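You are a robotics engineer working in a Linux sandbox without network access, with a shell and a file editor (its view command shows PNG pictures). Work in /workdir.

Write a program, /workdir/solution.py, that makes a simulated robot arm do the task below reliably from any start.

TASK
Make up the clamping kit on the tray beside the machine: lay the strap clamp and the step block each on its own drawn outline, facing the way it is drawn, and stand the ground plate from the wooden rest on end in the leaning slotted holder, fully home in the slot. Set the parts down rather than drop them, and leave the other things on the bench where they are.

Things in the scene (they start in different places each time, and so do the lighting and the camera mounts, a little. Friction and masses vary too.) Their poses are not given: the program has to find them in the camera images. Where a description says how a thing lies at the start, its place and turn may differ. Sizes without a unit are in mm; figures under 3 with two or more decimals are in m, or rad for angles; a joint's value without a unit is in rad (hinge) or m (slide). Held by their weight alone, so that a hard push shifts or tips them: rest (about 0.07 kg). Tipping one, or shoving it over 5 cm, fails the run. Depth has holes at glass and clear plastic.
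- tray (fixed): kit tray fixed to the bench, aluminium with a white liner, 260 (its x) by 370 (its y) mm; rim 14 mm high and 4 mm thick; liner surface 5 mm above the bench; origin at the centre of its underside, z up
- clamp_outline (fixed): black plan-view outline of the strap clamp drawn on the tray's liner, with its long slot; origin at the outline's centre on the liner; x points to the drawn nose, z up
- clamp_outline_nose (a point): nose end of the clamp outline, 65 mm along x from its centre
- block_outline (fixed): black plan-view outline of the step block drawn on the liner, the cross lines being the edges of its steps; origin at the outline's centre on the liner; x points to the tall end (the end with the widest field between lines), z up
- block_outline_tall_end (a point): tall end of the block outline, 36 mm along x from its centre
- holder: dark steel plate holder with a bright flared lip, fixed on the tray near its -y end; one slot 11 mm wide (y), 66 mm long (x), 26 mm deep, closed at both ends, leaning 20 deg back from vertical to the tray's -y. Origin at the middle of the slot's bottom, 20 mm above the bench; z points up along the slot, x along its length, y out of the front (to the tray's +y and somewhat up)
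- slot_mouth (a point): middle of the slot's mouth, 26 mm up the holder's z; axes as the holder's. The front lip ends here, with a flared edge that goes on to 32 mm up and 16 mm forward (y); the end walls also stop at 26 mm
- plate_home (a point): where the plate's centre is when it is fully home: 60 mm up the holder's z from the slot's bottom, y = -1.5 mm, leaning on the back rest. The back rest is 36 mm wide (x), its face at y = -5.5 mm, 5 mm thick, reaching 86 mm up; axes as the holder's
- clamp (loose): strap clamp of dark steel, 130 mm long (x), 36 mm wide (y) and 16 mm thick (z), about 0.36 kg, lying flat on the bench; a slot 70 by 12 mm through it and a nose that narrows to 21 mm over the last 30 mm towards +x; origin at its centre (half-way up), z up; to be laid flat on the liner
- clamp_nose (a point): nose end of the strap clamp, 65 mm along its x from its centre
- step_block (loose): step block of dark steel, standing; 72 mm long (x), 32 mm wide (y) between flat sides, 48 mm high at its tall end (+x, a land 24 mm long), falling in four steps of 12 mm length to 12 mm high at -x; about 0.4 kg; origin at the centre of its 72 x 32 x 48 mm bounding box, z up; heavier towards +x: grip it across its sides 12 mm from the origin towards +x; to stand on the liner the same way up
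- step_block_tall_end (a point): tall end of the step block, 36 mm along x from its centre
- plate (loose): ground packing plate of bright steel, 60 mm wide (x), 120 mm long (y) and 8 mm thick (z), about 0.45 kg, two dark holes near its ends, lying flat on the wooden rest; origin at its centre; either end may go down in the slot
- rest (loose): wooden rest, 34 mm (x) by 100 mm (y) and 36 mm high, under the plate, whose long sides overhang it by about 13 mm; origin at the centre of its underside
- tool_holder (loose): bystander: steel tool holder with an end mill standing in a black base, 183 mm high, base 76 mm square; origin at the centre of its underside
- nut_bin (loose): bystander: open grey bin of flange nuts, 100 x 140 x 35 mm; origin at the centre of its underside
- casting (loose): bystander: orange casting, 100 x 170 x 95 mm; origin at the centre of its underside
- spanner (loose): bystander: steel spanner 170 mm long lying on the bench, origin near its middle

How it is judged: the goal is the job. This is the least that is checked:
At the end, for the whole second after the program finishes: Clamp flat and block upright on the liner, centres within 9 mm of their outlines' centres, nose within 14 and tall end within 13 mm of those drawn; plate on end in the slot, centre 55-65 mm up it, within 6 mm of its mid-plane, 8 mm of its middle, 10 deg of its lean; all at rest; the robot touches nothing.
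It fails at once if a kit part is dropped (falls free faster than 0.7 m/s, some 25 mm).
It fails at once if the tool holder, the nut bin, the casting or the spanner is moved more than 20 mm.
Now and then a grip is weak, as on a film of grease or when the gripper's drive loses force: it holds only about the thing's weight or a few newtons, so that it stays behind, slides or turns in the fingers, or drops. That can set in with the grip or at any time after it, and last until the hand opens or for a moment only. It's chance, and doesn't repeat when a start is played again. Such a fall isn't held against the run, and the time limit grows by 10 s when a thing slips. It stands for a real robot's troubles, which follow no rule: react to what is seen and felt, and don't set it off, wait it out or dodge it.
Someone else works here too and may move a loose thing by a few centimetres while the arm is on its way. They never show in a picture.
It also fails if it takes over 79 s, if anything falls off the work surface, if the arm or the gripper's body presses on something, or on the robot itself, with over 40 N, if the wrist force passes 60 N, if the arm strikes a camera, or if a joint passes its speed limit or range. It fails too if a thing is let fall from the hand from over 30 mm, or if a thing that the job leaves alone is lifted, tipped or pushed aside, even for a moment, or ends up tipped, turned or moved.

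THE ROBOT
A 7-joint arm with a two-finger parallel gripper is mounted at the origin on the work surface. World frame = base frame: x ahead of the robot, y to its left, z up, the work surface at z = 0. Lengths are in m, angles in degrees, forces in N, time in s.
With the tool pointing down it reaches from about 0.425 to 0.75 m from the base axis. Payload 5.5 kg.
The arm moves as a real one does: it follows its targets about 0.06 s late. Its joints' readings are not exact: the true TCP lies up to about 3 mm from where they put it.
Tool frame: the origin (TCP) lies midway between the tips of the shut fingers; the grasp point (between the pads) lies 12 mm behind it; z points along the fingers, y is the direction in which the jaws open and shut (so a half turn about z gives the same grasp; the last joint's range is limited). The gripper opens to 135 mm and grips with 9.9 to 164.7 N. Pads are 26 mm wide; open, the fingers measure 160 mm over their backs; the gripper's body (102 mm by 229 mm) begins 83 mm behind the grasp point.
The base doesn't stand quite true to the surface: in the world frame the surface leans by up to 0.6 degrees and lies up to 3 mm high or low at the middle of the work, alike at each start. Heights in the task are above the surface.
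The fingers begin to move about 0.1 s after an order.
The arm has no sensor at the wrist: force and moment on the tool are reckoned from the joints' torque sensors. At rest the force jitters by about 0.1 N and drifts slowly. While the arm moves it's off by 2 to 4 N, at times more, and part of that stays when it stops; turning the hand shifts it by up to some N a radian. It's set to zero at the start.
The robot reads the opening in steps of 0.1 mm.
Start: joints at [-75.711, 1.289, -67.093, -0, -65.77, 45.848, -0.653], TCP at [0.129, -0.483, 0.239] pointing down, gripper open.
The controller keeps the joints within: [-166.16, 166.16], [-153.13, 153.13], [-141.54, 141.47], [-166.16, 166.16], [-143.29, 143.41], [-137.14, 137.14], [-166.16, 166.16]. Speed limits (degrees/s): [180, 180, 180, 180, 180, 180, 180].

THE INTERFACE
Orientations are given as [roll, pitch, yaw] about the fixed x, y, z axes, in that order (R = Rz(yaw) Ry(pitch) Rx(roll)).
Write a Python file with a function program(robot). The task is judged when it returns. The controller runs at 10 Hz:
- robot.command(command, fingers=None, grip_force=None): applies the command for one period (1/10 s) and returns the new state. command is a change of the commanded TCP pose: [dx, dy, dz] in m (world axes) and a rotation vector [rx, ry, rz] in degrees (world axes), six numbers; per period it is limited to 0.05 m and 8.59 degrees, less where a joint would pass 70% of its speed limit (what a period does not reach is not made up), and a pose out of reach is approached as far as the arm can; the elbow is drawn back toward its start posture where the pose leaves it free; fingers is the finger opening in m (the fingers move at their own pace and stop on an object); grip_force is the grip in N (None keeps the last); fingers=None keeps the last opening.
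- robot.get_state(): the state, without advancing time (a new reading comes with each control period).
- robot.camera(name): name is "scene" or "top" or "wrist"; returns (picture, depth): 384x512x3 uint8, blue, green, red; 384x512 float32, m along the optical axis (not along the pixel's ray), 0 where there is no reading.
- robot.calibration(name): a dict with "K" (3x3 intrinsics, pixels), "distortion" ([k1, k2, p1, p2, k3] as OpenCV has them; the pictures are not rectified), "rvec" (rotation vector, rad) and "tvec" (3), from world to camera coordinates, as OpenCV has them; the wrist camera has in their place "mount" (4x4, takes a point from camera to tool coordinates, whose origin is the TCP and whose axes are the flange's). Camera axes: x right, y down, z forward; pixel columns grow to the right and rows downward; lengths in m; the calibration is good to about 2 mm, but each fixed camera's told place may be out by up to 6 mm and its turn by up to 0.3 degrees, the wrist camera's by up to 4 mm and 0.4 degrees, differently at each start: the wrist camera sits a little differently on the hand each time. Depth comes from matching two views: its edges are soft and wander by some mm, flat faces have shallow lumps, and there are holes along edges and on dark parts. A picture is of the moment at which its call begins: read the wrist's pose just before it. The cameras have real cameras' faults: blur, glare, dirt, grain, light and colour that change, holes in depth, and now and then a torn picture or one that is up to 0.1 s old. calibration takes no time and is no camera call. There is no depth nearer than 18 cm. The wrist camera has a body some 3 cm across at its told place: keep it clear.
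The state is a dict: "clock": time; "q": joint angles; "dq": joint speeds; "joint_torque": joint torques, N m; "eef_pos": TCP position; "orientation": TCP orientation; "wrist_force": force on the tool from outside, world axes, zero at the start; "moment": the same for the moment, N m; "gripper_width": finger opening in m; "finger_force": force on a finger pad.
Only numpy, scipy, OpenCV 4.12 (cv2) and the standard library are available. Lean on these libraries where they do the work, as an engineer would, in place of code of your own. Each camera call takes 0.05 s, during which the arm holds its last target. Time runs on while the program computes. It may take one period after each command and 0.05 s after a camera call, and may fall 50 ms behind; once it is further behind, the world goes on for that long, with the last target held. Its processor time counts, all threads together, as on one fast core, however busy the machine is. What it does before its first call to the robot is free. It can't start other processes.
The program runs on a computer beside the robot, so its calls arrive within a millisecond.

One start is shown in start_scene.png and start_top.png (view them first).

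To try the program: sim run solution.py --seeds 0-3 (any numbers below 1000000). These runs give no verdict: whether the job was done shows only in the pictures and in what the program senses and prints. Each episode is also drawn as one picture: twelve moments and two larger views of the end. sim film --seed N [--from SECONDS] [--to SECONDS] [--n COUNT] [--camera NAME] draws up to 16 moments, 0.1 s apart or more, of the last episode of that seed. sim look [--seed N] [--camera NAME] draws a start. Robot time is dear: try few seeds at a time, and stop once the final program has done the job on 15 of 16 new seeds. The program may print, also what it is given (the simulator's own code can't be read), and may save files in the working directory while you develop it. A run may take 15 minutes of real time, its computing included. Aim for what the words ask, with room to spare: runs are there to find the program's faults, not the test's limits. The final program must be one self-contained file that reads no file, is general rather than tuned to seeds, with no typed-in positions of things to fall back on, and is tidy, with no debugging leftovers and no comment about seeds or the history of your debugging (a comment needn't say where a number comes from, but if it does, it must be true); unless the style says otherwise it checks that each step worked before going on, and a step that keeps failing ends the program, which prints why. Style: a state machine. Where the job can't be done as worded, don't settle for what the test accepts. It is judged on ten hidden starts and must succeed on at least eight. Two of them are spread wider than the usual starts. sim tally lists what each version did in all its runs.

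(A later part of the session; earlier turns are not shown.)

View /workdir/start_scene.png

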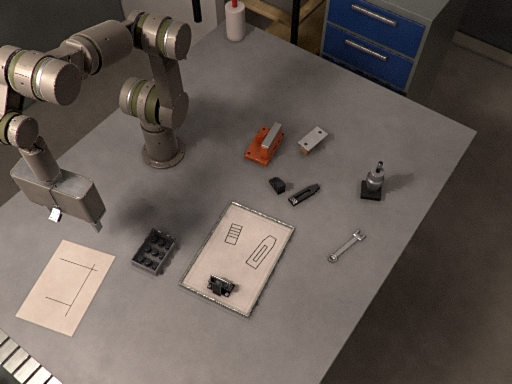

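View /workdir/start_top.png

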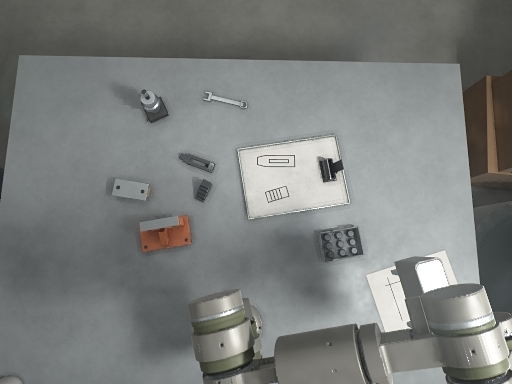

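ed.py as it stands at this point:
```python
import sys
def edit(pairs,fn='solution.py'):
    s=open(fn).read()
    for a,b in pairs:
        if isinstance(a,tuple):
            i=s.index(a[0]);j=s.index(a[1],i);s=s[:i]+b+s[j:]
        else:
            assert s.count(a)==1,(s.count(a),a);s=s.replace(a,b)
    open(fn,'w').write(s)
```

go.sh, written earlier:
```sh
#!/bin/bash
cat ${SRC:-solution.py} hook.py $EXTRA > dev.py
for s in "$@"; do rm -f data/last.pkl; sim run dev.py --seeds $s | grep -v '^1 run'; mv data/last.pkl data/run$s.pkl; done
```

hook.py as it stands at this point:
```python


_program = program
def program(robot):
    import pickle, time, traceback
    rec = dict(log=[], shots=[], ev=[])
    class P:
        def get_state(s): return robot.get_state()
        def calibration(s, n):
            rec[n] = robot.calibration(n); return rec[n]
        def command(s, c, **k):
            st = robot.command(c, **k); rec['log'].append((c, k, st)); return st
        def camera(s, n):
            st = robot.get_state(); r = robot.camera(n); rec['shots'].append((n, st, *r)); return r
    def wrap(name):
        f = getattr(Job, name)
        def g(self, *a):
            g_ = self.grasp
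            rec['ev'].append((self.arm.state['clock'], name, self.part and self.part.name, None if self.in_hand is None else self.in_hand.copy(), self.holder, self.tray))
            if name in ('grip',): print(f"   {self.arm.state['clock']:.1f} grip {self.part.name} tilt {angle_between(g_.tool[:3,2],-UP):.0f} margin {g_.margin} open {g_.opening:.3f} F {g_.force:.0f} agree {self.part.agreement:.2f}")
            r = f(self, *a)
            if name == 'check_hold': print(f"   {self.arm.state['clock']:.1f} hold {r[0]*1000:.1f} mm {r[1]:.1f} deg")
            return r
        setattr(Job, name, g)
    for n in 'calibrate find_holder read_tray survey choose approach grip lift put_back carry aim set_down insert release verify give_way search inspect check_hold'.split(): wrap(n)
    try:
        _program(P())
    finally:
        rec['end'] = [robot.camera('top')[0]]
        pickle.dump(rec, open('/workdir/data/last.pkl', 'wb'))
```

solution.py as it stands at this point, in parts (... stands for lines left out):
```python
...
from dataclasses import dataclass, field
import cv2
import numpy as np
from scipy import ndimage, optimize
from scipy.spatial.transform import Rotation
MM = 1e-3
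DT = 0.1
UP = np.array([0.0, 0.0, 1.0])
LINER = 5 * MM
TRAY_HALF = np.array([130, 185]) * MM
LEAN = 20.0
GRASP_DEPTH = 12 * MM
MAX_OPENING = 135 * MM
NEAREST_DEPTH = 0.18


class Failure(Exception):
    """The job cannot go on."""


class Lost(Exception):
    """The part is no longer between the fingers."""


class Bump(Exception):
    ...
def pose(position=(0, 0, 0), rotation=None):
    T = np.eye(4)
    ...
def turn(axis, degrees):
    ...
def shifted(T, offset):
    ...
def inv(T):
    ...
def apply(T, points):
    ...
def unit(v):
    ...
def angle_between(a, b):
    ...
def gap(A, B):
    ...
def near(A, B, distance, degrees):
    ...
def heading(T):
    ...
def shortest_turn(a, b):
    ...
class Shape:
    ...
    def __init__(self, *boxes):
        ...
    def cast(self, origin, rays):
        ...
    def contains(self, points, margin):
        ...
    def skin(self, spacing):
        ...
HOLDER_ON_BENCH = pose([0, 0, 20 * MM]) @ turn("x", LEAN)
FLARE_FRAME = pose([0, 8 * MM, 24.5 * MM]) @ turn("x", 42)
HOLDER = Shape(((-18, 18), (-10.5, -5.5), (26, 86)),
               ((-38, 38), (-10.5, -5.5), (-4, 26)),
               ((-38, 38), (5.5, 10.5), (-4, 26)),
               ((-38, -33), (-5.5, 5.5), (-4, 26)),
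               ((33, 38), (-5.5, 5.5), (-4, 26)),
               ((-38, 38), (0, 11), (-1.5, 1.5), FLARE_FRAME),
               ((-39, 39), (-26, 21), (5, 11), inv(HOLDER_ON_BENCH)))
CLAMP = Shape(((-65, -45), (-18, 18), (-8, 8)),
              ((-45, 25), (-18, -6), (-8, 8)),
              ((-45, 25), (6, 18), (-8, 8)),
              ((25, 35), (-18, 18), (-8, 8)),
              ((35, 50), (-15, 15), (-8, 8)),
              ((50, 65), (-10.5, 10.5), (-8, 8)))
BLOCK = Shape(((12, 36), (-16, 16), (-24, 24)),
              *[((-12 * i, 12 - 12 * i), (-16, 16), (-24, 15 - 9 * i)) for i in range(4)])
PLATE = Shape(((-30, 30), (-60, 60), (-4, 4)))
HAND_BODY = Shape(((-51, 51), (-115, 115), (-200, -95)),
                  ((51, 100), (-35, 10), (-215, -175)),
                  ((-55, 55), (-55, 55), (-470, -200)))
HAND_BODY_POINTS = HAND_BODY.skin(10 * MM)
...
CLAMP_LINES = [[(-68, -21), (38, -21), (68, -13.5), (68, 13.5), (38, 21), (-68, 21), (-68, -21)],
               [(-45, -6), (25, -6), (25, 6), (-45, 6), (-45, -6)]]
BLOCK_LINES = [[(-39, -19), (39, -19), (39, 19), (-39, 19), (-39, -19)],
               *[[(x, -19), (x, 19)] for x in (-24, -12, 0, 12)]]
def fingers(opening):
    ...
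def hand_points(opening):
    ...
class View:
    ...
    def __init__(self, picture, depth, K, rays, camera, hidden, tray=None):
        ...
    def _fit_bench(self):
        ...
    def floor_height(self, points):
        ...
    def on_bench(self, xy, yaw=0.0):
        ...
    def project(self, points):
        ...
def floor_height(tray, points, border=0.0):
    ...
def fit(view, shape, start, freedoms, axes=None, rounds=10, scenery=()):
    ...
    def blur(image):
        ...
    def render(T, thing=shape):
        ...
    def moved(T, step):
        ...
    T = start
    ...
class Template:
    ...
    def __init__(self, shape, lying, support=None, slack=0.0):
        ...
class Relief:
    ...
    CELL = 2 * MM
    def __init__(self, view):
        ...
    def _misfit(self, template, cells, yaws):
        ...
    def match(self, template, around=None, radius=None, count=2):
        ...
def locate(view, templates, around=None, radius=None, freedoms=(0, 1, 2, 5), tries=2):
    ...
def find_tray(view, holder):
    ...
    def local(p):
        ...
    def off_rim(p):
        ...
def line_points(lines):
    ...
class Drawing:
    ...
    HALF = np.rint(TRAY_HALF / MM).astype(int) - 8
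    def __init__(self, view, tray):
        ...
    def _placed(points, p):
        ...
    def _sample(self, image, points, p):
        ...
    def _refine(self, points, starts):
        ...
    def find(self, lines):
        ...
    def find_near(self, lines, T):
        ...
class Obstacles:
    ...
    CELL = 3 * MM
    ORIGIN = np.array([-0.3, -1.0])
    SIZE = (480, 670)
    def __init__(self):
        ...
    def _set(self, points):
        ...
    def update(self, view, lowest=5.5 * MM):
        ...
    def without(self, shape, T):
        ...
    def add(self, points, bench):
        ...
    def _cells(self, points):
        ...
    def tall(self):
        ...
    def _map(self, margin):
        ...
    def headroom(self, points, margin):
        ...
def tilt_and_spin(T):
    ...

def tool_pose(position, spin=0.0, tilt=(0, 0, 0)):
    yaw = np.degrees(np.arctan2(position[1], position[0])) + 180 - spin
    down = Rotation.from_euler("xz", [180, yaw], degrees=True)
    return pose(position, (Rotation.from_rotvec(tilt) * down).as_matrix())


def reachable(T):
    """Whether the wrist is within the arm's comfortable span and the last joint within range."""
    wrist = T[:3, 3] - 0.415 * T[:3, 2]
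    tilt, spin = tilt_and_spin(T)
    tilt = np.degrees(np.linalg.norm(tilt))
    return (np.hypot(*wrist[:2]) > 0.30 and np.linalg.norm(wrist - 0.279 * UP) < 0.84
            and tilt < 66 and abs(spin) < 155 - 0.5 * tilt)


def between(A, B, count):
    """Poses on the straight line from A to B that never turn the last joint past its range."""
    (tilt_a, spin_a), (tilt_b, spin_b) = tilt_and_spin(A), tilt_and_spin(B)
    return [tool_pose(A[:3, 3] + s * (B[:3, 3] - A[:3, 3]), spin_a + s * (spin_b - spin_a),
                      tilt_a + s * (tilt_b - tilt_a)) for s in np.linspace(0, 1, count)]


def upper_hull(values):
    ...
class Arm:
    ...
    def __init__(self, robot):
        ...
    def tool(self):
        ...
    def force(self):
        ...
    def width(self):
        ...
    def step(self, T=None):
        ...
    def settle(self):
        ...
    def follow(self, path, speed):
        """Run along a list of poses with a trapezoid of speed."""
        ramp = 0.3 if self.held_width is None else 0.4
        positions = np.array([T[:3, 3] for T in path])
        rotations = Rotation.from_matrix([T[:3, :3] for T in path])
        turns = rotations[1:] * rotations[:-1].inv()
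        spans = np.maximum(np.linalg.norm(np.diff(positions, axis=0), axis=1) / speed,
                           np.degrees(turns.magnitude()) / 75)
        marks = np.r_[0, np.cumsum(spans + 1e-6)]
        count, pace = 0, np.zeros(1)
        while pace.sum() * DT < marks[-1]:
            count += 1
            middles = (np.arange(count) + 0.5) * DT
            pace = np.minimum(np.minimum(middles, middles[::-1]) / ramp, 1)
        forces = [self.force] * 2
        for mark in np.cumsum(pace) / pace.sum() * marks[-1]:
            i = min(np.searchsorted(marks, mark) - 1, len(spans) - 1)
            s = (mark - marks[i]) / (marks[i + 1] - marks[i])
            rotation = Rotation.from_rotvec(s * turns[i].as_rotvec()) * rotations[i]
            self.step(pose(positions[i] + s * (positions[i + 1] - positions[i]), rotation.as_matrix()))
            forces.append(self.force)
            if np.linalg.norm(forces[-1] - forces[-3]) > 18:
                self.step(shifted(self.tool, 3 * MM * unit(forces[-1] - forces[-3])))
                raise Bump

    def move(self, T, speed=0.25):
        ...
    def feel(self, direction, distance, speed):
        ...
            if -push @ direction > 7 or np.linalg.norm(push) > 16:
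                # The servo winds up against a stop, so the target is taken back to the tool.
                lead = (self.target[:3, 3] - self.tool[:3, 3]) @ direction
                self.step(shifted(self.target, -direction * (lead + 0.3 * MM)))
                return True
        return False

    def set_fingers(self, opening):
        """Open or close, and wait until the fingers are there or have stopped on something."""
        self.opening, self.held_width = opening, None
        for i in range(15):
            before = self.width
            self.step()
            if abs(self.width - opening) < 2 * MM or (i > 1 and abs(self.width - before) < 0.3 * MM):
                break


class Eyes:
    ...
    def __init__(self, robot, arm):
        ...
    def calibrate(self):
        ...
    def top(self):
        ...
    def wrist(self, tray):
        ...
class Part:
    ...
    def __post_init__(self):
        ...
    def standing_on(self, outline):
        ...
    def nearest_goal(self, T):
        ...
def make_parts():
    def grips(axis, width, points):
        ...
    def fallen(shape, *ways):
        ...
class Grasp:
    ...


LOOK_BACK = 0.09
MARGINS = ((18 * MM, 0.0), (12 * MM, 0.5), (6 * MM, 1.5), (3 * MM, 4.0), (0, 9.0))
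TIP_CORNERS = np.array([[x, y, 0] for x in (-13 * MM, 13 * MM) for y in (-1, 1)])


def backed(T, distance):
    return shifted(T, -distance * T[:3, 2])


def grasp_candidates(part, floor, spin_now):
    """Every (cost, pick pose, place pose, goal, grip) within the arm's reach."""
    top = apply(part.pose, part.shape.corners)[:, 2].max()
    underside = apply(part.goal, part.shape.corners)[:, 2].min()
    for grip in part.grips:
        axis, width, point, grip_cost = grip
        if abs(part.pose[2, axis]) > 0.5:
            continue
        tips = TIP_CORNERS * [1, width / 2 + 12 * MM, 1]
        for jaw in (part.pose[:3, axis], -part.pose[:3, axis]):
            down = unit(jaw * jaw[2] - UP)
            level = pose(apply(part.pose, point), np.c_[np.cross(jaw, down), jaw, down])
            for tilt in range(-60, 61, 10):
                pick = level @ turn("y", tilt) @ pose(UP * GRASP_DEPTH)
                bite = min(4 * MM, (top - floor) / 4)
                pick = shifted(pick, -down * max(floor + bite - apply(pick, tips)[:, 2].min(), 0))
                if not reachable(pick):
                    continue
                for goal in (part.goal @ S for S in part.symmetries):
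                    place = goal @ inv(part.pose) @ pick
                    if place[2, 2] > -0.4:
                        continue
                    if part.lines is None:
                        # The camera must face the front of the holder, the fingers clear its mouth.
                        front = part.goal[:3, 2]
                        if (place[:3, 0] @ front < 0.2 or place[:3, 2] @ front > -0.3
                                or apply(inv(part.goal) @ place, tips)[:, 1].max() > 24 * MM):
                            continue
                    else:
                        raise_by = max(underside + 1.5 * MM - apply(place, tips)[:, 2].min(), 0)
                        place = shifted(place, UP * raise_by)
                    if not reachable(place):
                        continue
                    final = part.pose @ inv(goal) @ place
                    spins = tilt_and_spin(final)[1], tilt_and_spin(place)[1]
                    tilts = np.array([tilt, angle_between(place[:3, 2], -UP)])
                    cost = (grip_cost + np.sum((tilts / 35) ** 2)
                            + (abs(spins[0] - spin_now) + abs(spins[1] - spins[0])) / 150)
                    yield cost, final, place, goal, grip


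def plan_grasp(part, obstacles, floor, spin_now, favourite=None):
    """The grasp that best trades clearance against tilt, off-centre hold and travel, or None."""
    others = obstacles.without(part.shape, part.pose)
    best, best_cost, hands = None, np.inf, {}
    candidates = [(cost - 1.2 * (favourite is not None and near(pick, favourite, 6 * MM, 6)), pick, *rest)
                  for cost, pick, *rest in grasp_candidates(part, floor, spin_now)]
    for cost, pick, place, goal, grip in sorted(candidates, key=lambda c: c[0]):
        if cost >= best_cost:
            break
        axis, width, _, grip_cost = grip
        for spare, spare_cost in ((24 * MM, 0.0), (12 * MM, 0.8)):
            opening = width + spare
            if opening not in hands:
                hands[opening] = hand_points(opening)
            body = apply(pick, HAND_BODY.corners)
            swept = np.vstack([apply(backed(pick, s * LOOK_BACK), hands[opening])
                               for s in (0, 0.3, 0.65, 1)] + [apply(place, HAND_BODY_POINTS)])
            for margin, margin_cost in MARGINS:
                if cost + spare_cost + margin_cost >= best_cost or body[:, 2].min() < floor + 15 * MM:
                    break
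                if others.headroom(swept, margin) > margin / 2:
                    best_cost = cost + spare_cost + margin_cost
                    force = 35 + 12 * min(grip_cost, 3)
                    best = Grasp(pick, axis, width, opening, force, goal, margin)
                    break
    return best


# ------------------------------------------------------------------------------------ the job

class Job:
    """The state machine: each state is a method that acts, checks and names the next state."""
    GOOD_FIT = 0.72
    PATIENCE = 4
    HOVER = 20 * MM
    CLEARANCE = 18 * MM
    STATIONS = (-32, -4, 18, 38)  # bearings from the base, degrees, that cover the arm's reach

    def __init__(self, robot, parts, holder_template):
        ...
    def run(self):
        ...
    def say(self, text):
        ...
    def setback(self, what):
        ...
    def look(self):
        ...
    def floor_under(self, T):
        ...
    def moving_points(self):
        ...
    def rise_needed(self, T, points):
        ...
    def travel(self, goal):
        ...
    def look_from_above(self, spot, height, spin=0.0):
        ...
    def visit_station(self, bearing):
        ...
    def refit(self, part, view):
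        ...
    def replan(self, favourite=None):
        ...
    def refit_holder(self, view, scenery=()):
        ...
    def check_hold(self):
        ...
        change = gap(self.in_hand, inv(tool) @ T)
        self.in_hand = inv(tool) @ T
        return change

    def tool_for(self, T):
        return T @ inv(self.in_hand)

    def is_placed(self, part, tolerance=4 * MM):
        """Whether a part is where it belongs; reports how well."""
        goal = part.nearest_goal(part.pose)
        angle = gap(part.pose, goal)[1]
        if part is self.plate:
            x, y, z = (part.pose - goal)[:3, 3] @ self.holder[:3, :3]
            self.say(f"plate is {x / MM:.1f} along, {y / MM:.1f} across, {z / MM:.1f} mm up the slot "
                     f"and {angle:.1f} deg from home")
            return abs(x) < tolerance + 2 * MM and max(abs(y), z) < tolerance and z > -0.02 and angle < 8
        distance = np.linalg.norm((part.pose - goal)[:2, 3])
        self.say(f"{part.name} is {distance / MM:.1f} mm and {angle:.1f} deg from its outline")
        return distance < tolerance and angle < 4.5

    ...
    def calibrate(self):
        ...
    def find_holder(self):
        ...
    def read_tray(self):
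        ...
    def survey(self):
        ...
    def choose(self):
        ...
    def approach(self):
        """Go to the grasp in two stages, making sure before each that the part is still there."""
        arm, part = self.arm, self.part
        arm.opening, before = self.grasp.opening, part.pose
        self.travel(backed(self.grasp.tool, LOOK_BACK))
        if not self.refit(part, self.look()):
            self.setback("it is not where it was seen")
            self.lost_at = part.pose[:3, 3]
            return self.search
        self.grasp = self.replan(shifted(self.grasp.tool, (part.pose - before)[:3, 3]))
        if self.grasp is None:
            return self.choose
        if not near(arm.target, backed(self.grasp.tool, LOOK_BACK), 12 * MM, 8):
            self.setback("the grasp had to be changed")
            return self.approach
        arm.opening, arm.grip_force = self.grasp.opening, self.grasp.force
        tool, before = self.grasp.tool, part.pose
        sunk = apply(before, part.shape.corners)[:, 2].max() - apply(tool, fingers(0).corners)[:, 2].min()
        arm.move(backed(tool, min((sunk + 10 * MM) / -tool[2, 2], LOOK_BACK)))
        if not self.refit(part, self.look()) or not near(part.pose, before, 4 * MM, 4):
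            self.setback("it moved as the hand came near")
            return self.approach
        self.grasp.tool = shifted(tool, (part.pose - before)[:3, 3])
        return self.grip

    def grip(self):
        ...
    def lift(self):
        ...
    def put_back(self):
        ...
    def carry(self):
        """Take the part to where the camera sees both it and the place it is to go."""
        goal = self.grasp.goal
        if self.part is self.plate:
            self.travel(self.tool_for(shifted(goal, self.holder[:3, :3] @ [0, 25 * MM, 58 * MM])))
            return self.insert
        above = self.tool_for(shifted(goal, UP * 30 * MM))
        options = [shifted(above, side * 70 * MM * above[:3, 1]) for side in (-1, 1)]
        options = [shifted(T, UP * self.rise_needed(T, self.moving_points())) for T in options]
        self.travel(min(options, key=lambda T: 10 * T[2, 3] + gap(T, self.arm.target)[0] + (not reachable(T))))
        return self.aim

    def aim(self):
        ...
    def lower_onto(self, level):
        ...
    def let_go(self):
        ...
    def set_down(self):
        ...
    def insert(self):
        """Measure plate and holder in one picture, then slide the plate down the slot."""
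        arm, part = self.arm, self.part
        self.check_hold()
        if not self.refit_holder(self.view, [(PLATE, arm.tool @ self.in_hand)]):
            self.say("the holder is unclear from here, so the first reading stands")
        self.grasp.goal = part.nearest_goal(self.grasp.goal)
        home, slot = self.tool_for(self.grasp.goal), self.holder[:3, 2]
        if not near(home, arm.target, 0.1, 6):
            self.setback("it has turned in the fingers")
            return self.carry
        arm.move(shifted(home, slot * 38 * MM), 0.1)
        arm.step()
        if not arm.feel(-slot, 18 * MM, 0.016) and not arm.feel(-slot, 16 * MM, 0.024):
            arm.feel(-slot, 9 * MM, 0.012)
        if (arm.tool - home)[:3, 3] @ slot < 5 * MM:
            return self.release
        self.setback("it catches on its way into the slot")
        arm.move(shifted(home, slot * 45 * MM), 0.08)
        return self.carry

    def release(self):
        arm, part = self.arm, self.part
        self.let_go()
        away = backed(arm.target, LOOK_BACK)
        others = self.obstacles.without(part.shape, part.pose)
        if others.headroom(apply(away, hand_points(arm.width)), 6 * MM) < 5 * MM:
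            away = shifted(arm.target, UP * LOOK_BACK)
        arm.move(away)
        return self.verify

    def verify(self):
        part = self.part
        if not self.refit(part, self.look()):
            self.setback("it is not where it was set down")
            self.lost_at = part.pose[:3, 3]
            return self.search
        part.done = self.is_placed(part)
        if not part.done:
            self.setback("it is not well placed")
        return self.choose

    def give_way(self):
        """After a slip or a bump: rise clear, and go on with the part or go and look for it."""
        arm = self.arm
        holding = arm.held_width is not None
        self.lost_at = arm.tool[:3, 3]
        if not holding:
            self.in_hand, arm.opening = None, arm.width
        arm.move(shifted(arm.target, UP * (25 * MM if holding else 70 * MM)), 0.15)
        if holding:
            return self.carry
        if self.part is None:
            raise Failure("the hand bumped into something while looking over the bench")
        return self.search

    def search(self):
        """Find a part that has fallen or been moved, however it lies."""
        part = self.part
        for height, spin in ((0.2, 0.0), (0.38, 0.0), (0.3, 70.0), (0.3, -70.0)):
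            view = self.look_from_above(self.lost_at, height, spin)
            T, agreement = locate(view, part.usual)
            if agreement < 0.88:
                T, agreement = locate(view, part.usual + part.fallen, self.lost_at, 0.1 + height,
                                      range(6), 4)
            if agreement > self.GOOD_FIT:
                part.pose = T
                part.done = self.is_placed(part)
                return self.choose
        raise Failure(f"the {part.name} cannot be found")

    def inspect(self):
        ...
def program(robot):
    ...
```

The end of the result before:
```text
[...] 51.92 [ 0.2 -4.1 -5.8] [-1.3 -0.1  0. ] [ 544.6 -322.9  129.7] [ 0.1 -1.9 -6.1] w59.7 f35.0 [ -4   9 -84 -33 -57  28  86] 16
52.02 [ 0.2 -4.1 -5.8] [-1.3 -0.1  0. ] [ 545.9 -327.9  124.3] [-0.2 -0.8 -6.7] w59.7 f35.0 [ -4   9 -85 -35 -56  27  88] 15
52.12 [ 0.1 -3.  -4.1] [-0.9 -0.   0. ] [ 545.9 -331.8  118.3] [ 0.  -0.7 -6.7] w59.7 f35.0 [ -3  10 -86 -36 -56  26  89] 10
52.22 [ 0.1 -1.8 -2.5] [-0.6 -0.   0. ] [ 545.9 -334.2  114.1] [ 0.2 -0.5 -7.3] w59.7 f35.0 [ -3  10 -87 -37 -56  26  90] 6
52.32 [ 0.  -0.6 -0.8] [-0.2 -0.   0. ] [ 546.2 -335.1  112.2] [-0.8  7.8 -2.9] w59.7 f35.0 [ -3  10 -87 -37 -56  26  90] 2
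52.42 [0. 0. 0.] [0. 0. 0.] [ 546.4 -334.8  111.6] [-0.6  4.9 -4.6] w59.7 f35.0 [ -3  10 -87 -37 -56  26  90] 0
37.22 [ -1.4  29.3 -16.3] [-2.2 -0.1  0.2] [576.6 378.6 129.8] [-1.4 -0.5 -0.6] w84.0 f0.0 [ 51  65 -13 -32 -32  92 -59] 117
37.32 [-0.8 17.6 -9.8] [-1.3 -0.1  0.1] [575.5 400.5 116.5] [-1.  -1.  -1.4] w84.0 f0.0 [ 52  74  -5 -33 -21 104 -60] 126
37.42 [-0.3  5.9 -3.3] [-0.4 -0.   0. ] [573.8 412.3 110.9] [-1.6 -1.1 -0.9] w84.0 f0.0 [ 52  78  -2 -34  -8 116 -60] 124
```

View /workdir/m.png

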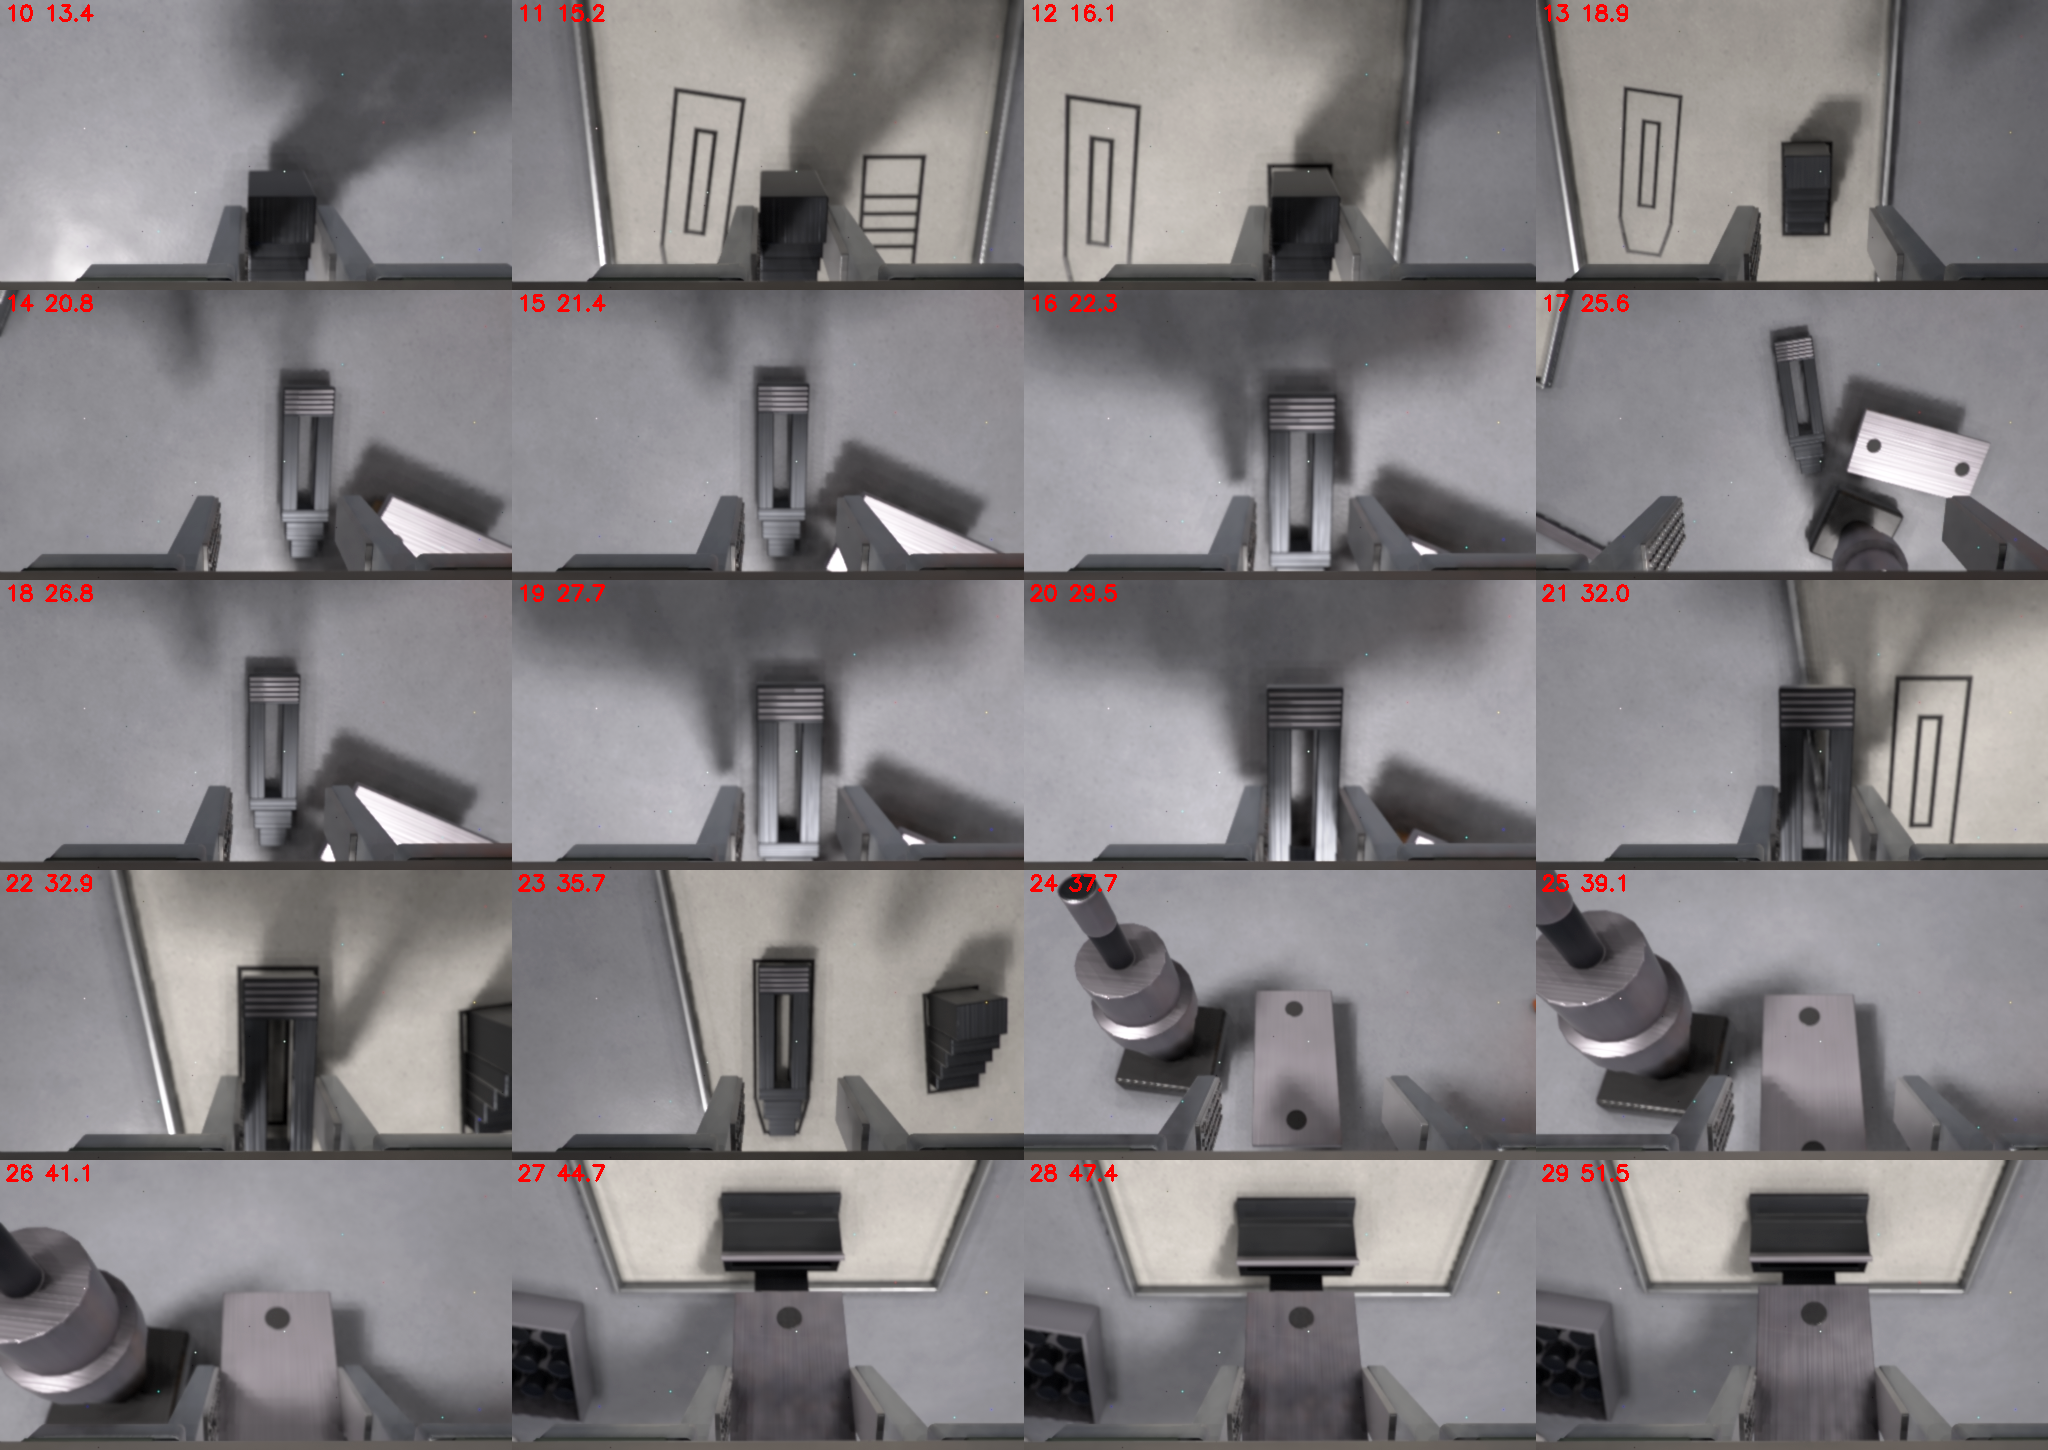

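```bash
cd /workdir; python3 - <<'E'
from ed import edit
edit([
(("def reachable(","def between("),'''def bend(T):
    """How far the arm is from stretched straight, as an angle in degrees."""
    wrist = T[:3, 3] - TOOL_LENGTH * T[:3, 2]
    return np.degrees(np.arccos(min(np.linalg.norm(wrist - SHOULDER) / ARM_LENGTH, 1)))


def reachable(T):
    """Whether the wrist is within the arm's comfortable span and the last joint within range."""
    wrist = T[:3, 3] - TOOL_LENGTH * T[:3, 2]
    tilt, spin = tilt_and_spin(T)
    tilt = np.degrees(np.linalg.norm(tilt))
    return np.hypot(*wrist[:2]) > 0.30 and bend(T) > 11 and tilt < 66 and abs(spin) < 155 - 0.5 * tilt


'''),
("NEAREST_DEPTH = 0.18\n","NEAREST_DEPTH = 0.18\nSHOULDER = 0.279 * UP\nARM_LENGTH = 0.875  # from the shoulder to the wrist, stretched\nTOOL_LENGTH = 0.415  # from the wrist to the TCP\n"),
("""        spans = np.maximum(np.linalg.norm(np.diff(positions, axis=0), axis=1) / speed,
                           np.degrees(turns.magnitude()) / 75)
""","""        spans = np.max([np.linalg.norm(np.diff(positions, axis=0), axis=1) / speed,
                        np.degrees(turns.magnitude()) / 72,
                        np.abs(np.diff([bend(T) for T in path])) / 28], axis=0)
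"""),
("""            if np.linalg.norm(forces[-1] - forces[-3]) > 18:
""","""            growth = np.linalg.norm(forces[-1]) - np.linalg.norm(forces[-3])
            if np.linalg.norm(forces[-1] - forces[-3]) > 18 and growth > 6:
"""),
(("    def feel(","    def set_fingers"),'''    def feel(self, direction, distance, speed, unloaded=None):
        """Advance slowly, giving way sideways, until something resists; says whether it did."""
        unloaded = self.force if unloaded is None else unloaded
        count = max(int(np.ceil(distance / (speed * DT))), 1)
        give = np.zeros(3)
        for i in range(count + 1):
            self.step(shifted(self.target, direction * distance / count * (i < count) + give))
            push = self.force - unloaded
            resistance = -push @ direction
            sideways = push + resistance * direction
            side = np.linalg.norm(sideways)
            give = sideways * max(1 - 4 / max(side, 1e-6), 0) * 0.05 * MM
            if resistance > 7 + 0.4 * side or np.linalg.norm(push) > 28:
                # The servo winds up against a stop, so the target is taken back to the tool.
                lead = (self.target[:3, 3] - self.tool[:3, 3]) @ direction
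                self.step(shifted(self.target, give - direction * (lead + 0.3 * MM)))
                return True
        return False

'''),
("""def backed(T, distance):
    return shifted(T, -distance * T[:3, 2])
""","""def backed(T, distance=LOOK_BACK):
    \"\"\"The pose drawn back along the fingers, less far where the arm would be overstretched.\"\"\"
    while distance > 0.05 and not reachable(shifted(T, -distance * T[:3, 2])):
        distance -= 0.01
    return shifted(T, -distance * T[:3, 2])
"""),
("""                if not reachable(pick):
                    continue
""","""                if not (reachable(pick) and reachable(backed(pick))):
                    continue
"""),
("""                    cost = (grip_cost + np.sum((tilts / 35) ** 2)
""","""                    cost = (grip_cost + np.sum((tilts / 35) ** 2) + max(24 - bend(pick), 0) / 8
"""),
("self.travel(backed(self.grasp.tool, LOOK_BACK))","self.travel(backed(self.grasp.tool))"),
("near(arm.target, backed(self.grasp.tool, LOOK_BACK), 12 * MM, 8)","near(arm.target, backed(self.grasp.tool), 15 * MM, 8)"),
("away = backed(arm.target, LOOK_BACK)","away = backed(arm.target)"),
("""        options = [shifted(above, side * 70 * MM * above[:3, 1]) for side in (-1, 1)]
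""","""        behind, aside = -45 * MM * unit(above[:3, 0] * [1, 1, 0]), 70 * MM * unit(above[:3, 1] * [1, 1, 0])
        options = [shifted(above, behind + aside), shifted(above, behind - aside)]
"""),
("""            self.travel(self.tool_for(shifted(goal, self.holder[:3, :3] @ [0, 25 * MM, 58 * MM])))
""","""            self.travel(self.plate_at(*self.BEFORE_SLOT))
"""),
("    CLEARANCE = 18 * MM\n","    CLEARANCE = 18 * MM\n    BEFORE_SLOT = (0, 25 * MM, 58 * MM)\n"),
("""    def is_placed(""","""    def plate_at(self, *offset):
        \"\"\"The tool pose that holds the plate at an offset from home, in the holder's axes.\"\"\"
        return self.tool_for(shifted(self.grasp.goal, self.holder[:3, :3] @ offset))

    def is_placed("""),
(("        home, slot = self.tool_for","    def release("),'''        slot = self.holder[:3, 2]
        if not near(self.plate_at(0, 0, 0), arm.target, 0.1, 6):
            self.setback("it has turned in the fingers")
            return self.carry
        # Aim a little to the front, where the flare guides, and to either side on further tries.
        tries = self.setbacks.get("plate: it catches on its way into the slot", 0)
        along = (0, 0, 2 * MM, -2 * MM, 0)[tries]
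        arm.move(self.plate_at(along, 4 * MM, 42 * MM), 0.1)
        arm.step()
        unloaded = arm.force
        arm.move(self.plate_at(along, 1 * MM, 33 * MM), 0.025)
        for distance, speed in ((12 * MM, 0.015), (17 * MM, 0.022), (9 * MM, 0.012)):
            if arm.feel(-slot, distance, speed, unloaded):
                break
        if (arm.tool - self.plate_at(0, 0, 0))[:3, 3] @ slot < 6 * MM:
            return self.release
        self.setback("it catches on its way into the slot")
        arm.move(self.plate_at(0, 1 * MM, 40 * MM), 0.05)
        arm.move(self.plate_at(*self.BEFORE_SLOT), 0.1)
        return self.insert

'''),
("""        if self.part is None:
            raise Failure("the hand bumped into something while looking over the bench")
        return self.search
""","""        if self.part is None:
            raise Failure("the hand bumped into something while looking over the bench")
        if self.grasp is not None and np.linalg.norm(self.lost_at - self.grasp.tool[:3, 3]) < 0.05:
            return self.approach
        return self.search
"""),
("part.done = self.is_placed(part)\n                return self.choose","part.done = near(T, part.nearest_goal(T), 20 * MM, 20) and self.is_placed(part)\n                return self.choose"),
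])
E
cat >> hook.py <<'E'
E
python3 - <<'E'
s=open('/workdir/hook.py').read()
s=s.replace("            r = f(self, *a)\n","""            if name=='release' and self.part is self.plate:
                F=np.array([l[2]['wrist_force'] for l in rec['log'][-45:]]);F=(F-F[0])@self.holder[:3,:3]
                print('   insert F range',F.min(0).round(0),F.max(0).round(0),'end',(apply(inv(self.holder),(self.arm.tool@self.in_hand)[:3,3])*1000).round(1))
            r = f(self, *a)
""").replace("if name == 'check_hold':","if name == 'check_hold' and (r[0]>.002 or r[1]>2):").replace("{g_.margin}","{g_.margin:.3f}")
open('/workdir/hook.py','w').write(s)
E
./go.sh 3 26 28 11
```

```text
seed 3: ran (48.98 s, 0.33 s of it while the program computed)
  peaks (forces smoothed over 0.04 s; joint_speed as a share of its limit): {'wrist_N': 13.37, 'joint_speed': 0.54}; upsets: ['clamp was moved 25 mm at 9.7 s']
  printed:
       11.5 grip block tilt 0 margin 0.018 open 0.056 F 35 agree 1.00
     18.7 s  block is 0.7 mm and 0.9 deg from its outline
     20.5 s  clamp: the grasp had to be changed
       22.1 grip clamp tilt 0 margin 0.012 open 0.048 F 35 agree 1.00
     30.1 s  clamp is 0.6 mm and 0.2 deg from its outline
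     32.8 s  plate: the grasp had to be changed
       34.8 grip plate tilt 30 margin 0.012 open 0.084 F 55 agree 1.00
       insert F range [-1. -1. -1.] [ 2.  2. 10.] end [ 0.3  0.4 60.8]
     45.5 s  plate is -0.7 along, -0.9 across, -1.5 mm up the slot and 1.1 deg from home
     47.6 s  block is 0.8 mm and 0.3 deg from its outline
     47.6 s  clamp is 0.5 mm and 0.4 deg from its outline
     47.6 s  plate is -0.9 along, -1.2 across, -1.0 mm up the slot and 1.6 deg from home
     47.6 s  the kit is complete
seed 3 drawn, picture: /workdir/pics/film_16_3.png
seed 26: ran (47.59 s, 0.24 s of it while the program computed)
  peaks (forces smoothed over 0.04 s; joint_speed as a share of its limit): {'wrist_N': 16.38, 'joint_speed': 0.47}
  printed:
       11.9 grip block tilt 0 margin 0.018 open 0.056 F 35 agree 1.00
       16.3 hold 3.5 mm 2.7 deg
     20.1 s  block is 0.6 mm and 0.1 deg from its outline
       23.0 grip clamp tilt 20 margin 0.018 open 0.060 F 35 agree 1.00
     31.1 s  clamp is 0.6 mm and 0.2 deg from its outline
       33.8 grip plate tilt 40 margin 0.018 open 0.084 F 35 agree 1.00
       insert F range [-2. -2. -1.] [2. 1. 8.] end [ 0.3  0.5 61. ]
     44.4 s  plate is -0.1 along, -1.3 across, 0.4 mm up the slot and 0.8 deg from home
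     46.2 s  block is 0.7 mm and 0.2 deg from its outline
     46.2 s  clamp is 1.2 mm and 0.2 deg from its outline
     46.2 s  plate is -0.2 along, -1.2 across, 0.1 mm up the slot and 1.0 deg from home
     46.2 s  the kit is complete
seed 26 drawn, picture: /workdir/pics/film_17_26.png
seed 28: ran (46.42 s, 0.27 s of it while the program computed)
  peaks (forces smoothed over 0.04 s; joint_speed as a share of its limit): {'wrist_N': 11.83, 'joint_speed': 0.5}
  printed:
       10.1 grip block tilt 1 margin 0.018 open 0.056 F 35 agree 1.00
     17.9 s  block is 0.2 mm and 0.4 deg from its outline
       21.1 grip clamp tilt 0 margin 0.018 open 0.060 F 35 agree 1.00
     28.9 s  clamp is 1.8 mm and 0.3 deg from its outline
       32.2 grip plate tilt 30 margin 0.003 open 0.072 F 45 agree 1.00
       insert F range [-1.  0. -1.] [ 2.  3. 14.] end [ 0.1  0.6 61.2]
     42.9 s  plate is 0.2 along, -1.0 across, -0.3 mm up the slot and 1.6 deg from home
     45.0 s  block is 0.4 mm and 0.9 deg from its outline
     45.0 s  clamp is 1.6 mm and 0.3 deg from its outline
     45.0 s  plate is -0.3 along, -1.1 across, -0.5 mm up the slot and 1.4 deg from home
     45.0 s  the kit is complete
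seed 28 drawn, picture: /workdir/pics/film_18_28.png
seed 11: ran (47.75 s, 0.15 s of it while the program computed)
  peaks (forces smoothed over 0.04 s; joint_speed as a share of its limit): {'wrist_N': 17.39, 'joint_speed': 0.49}
  printed:
       12.9 grip block tilt 0 margin 0.018 open 0.056 F 35 agree 1.00
     20.9 s  block is 1.0 mm and 0.1 deg from its outline
       23.4 grip clamp tilt 0 margin 0.018 open 0.060 F 35 agree 1.00
     31.2 s  clamp is 1.2 mm and 0.3 deg from its outline
       33.9 grip plate tilt 40 margin 0.018 open 0.084 F 35 agree 1.00
       insert F range [-2. -0. -1.] [1. 2. 9.] end [ 0.4  0.2 60.7]
     44.4 s  plate is 1.2 along, -1.0 across, -1.1 mm up the slot and 1.1 deg from home
     46.4 s  block is 0.9 mm and 0.4 deg from its outline
     46.4 s  clamp is 0.6 mm and 0.3 deg from its outline
     46.4 s  plate is 0.7 along, -1.4 across, -1.1 mm up the slot and 0.9 deg from home
     46.4 s  the kit is complete
seed 11 drawn, picture: /workdir/pics/film_19_11.png
```

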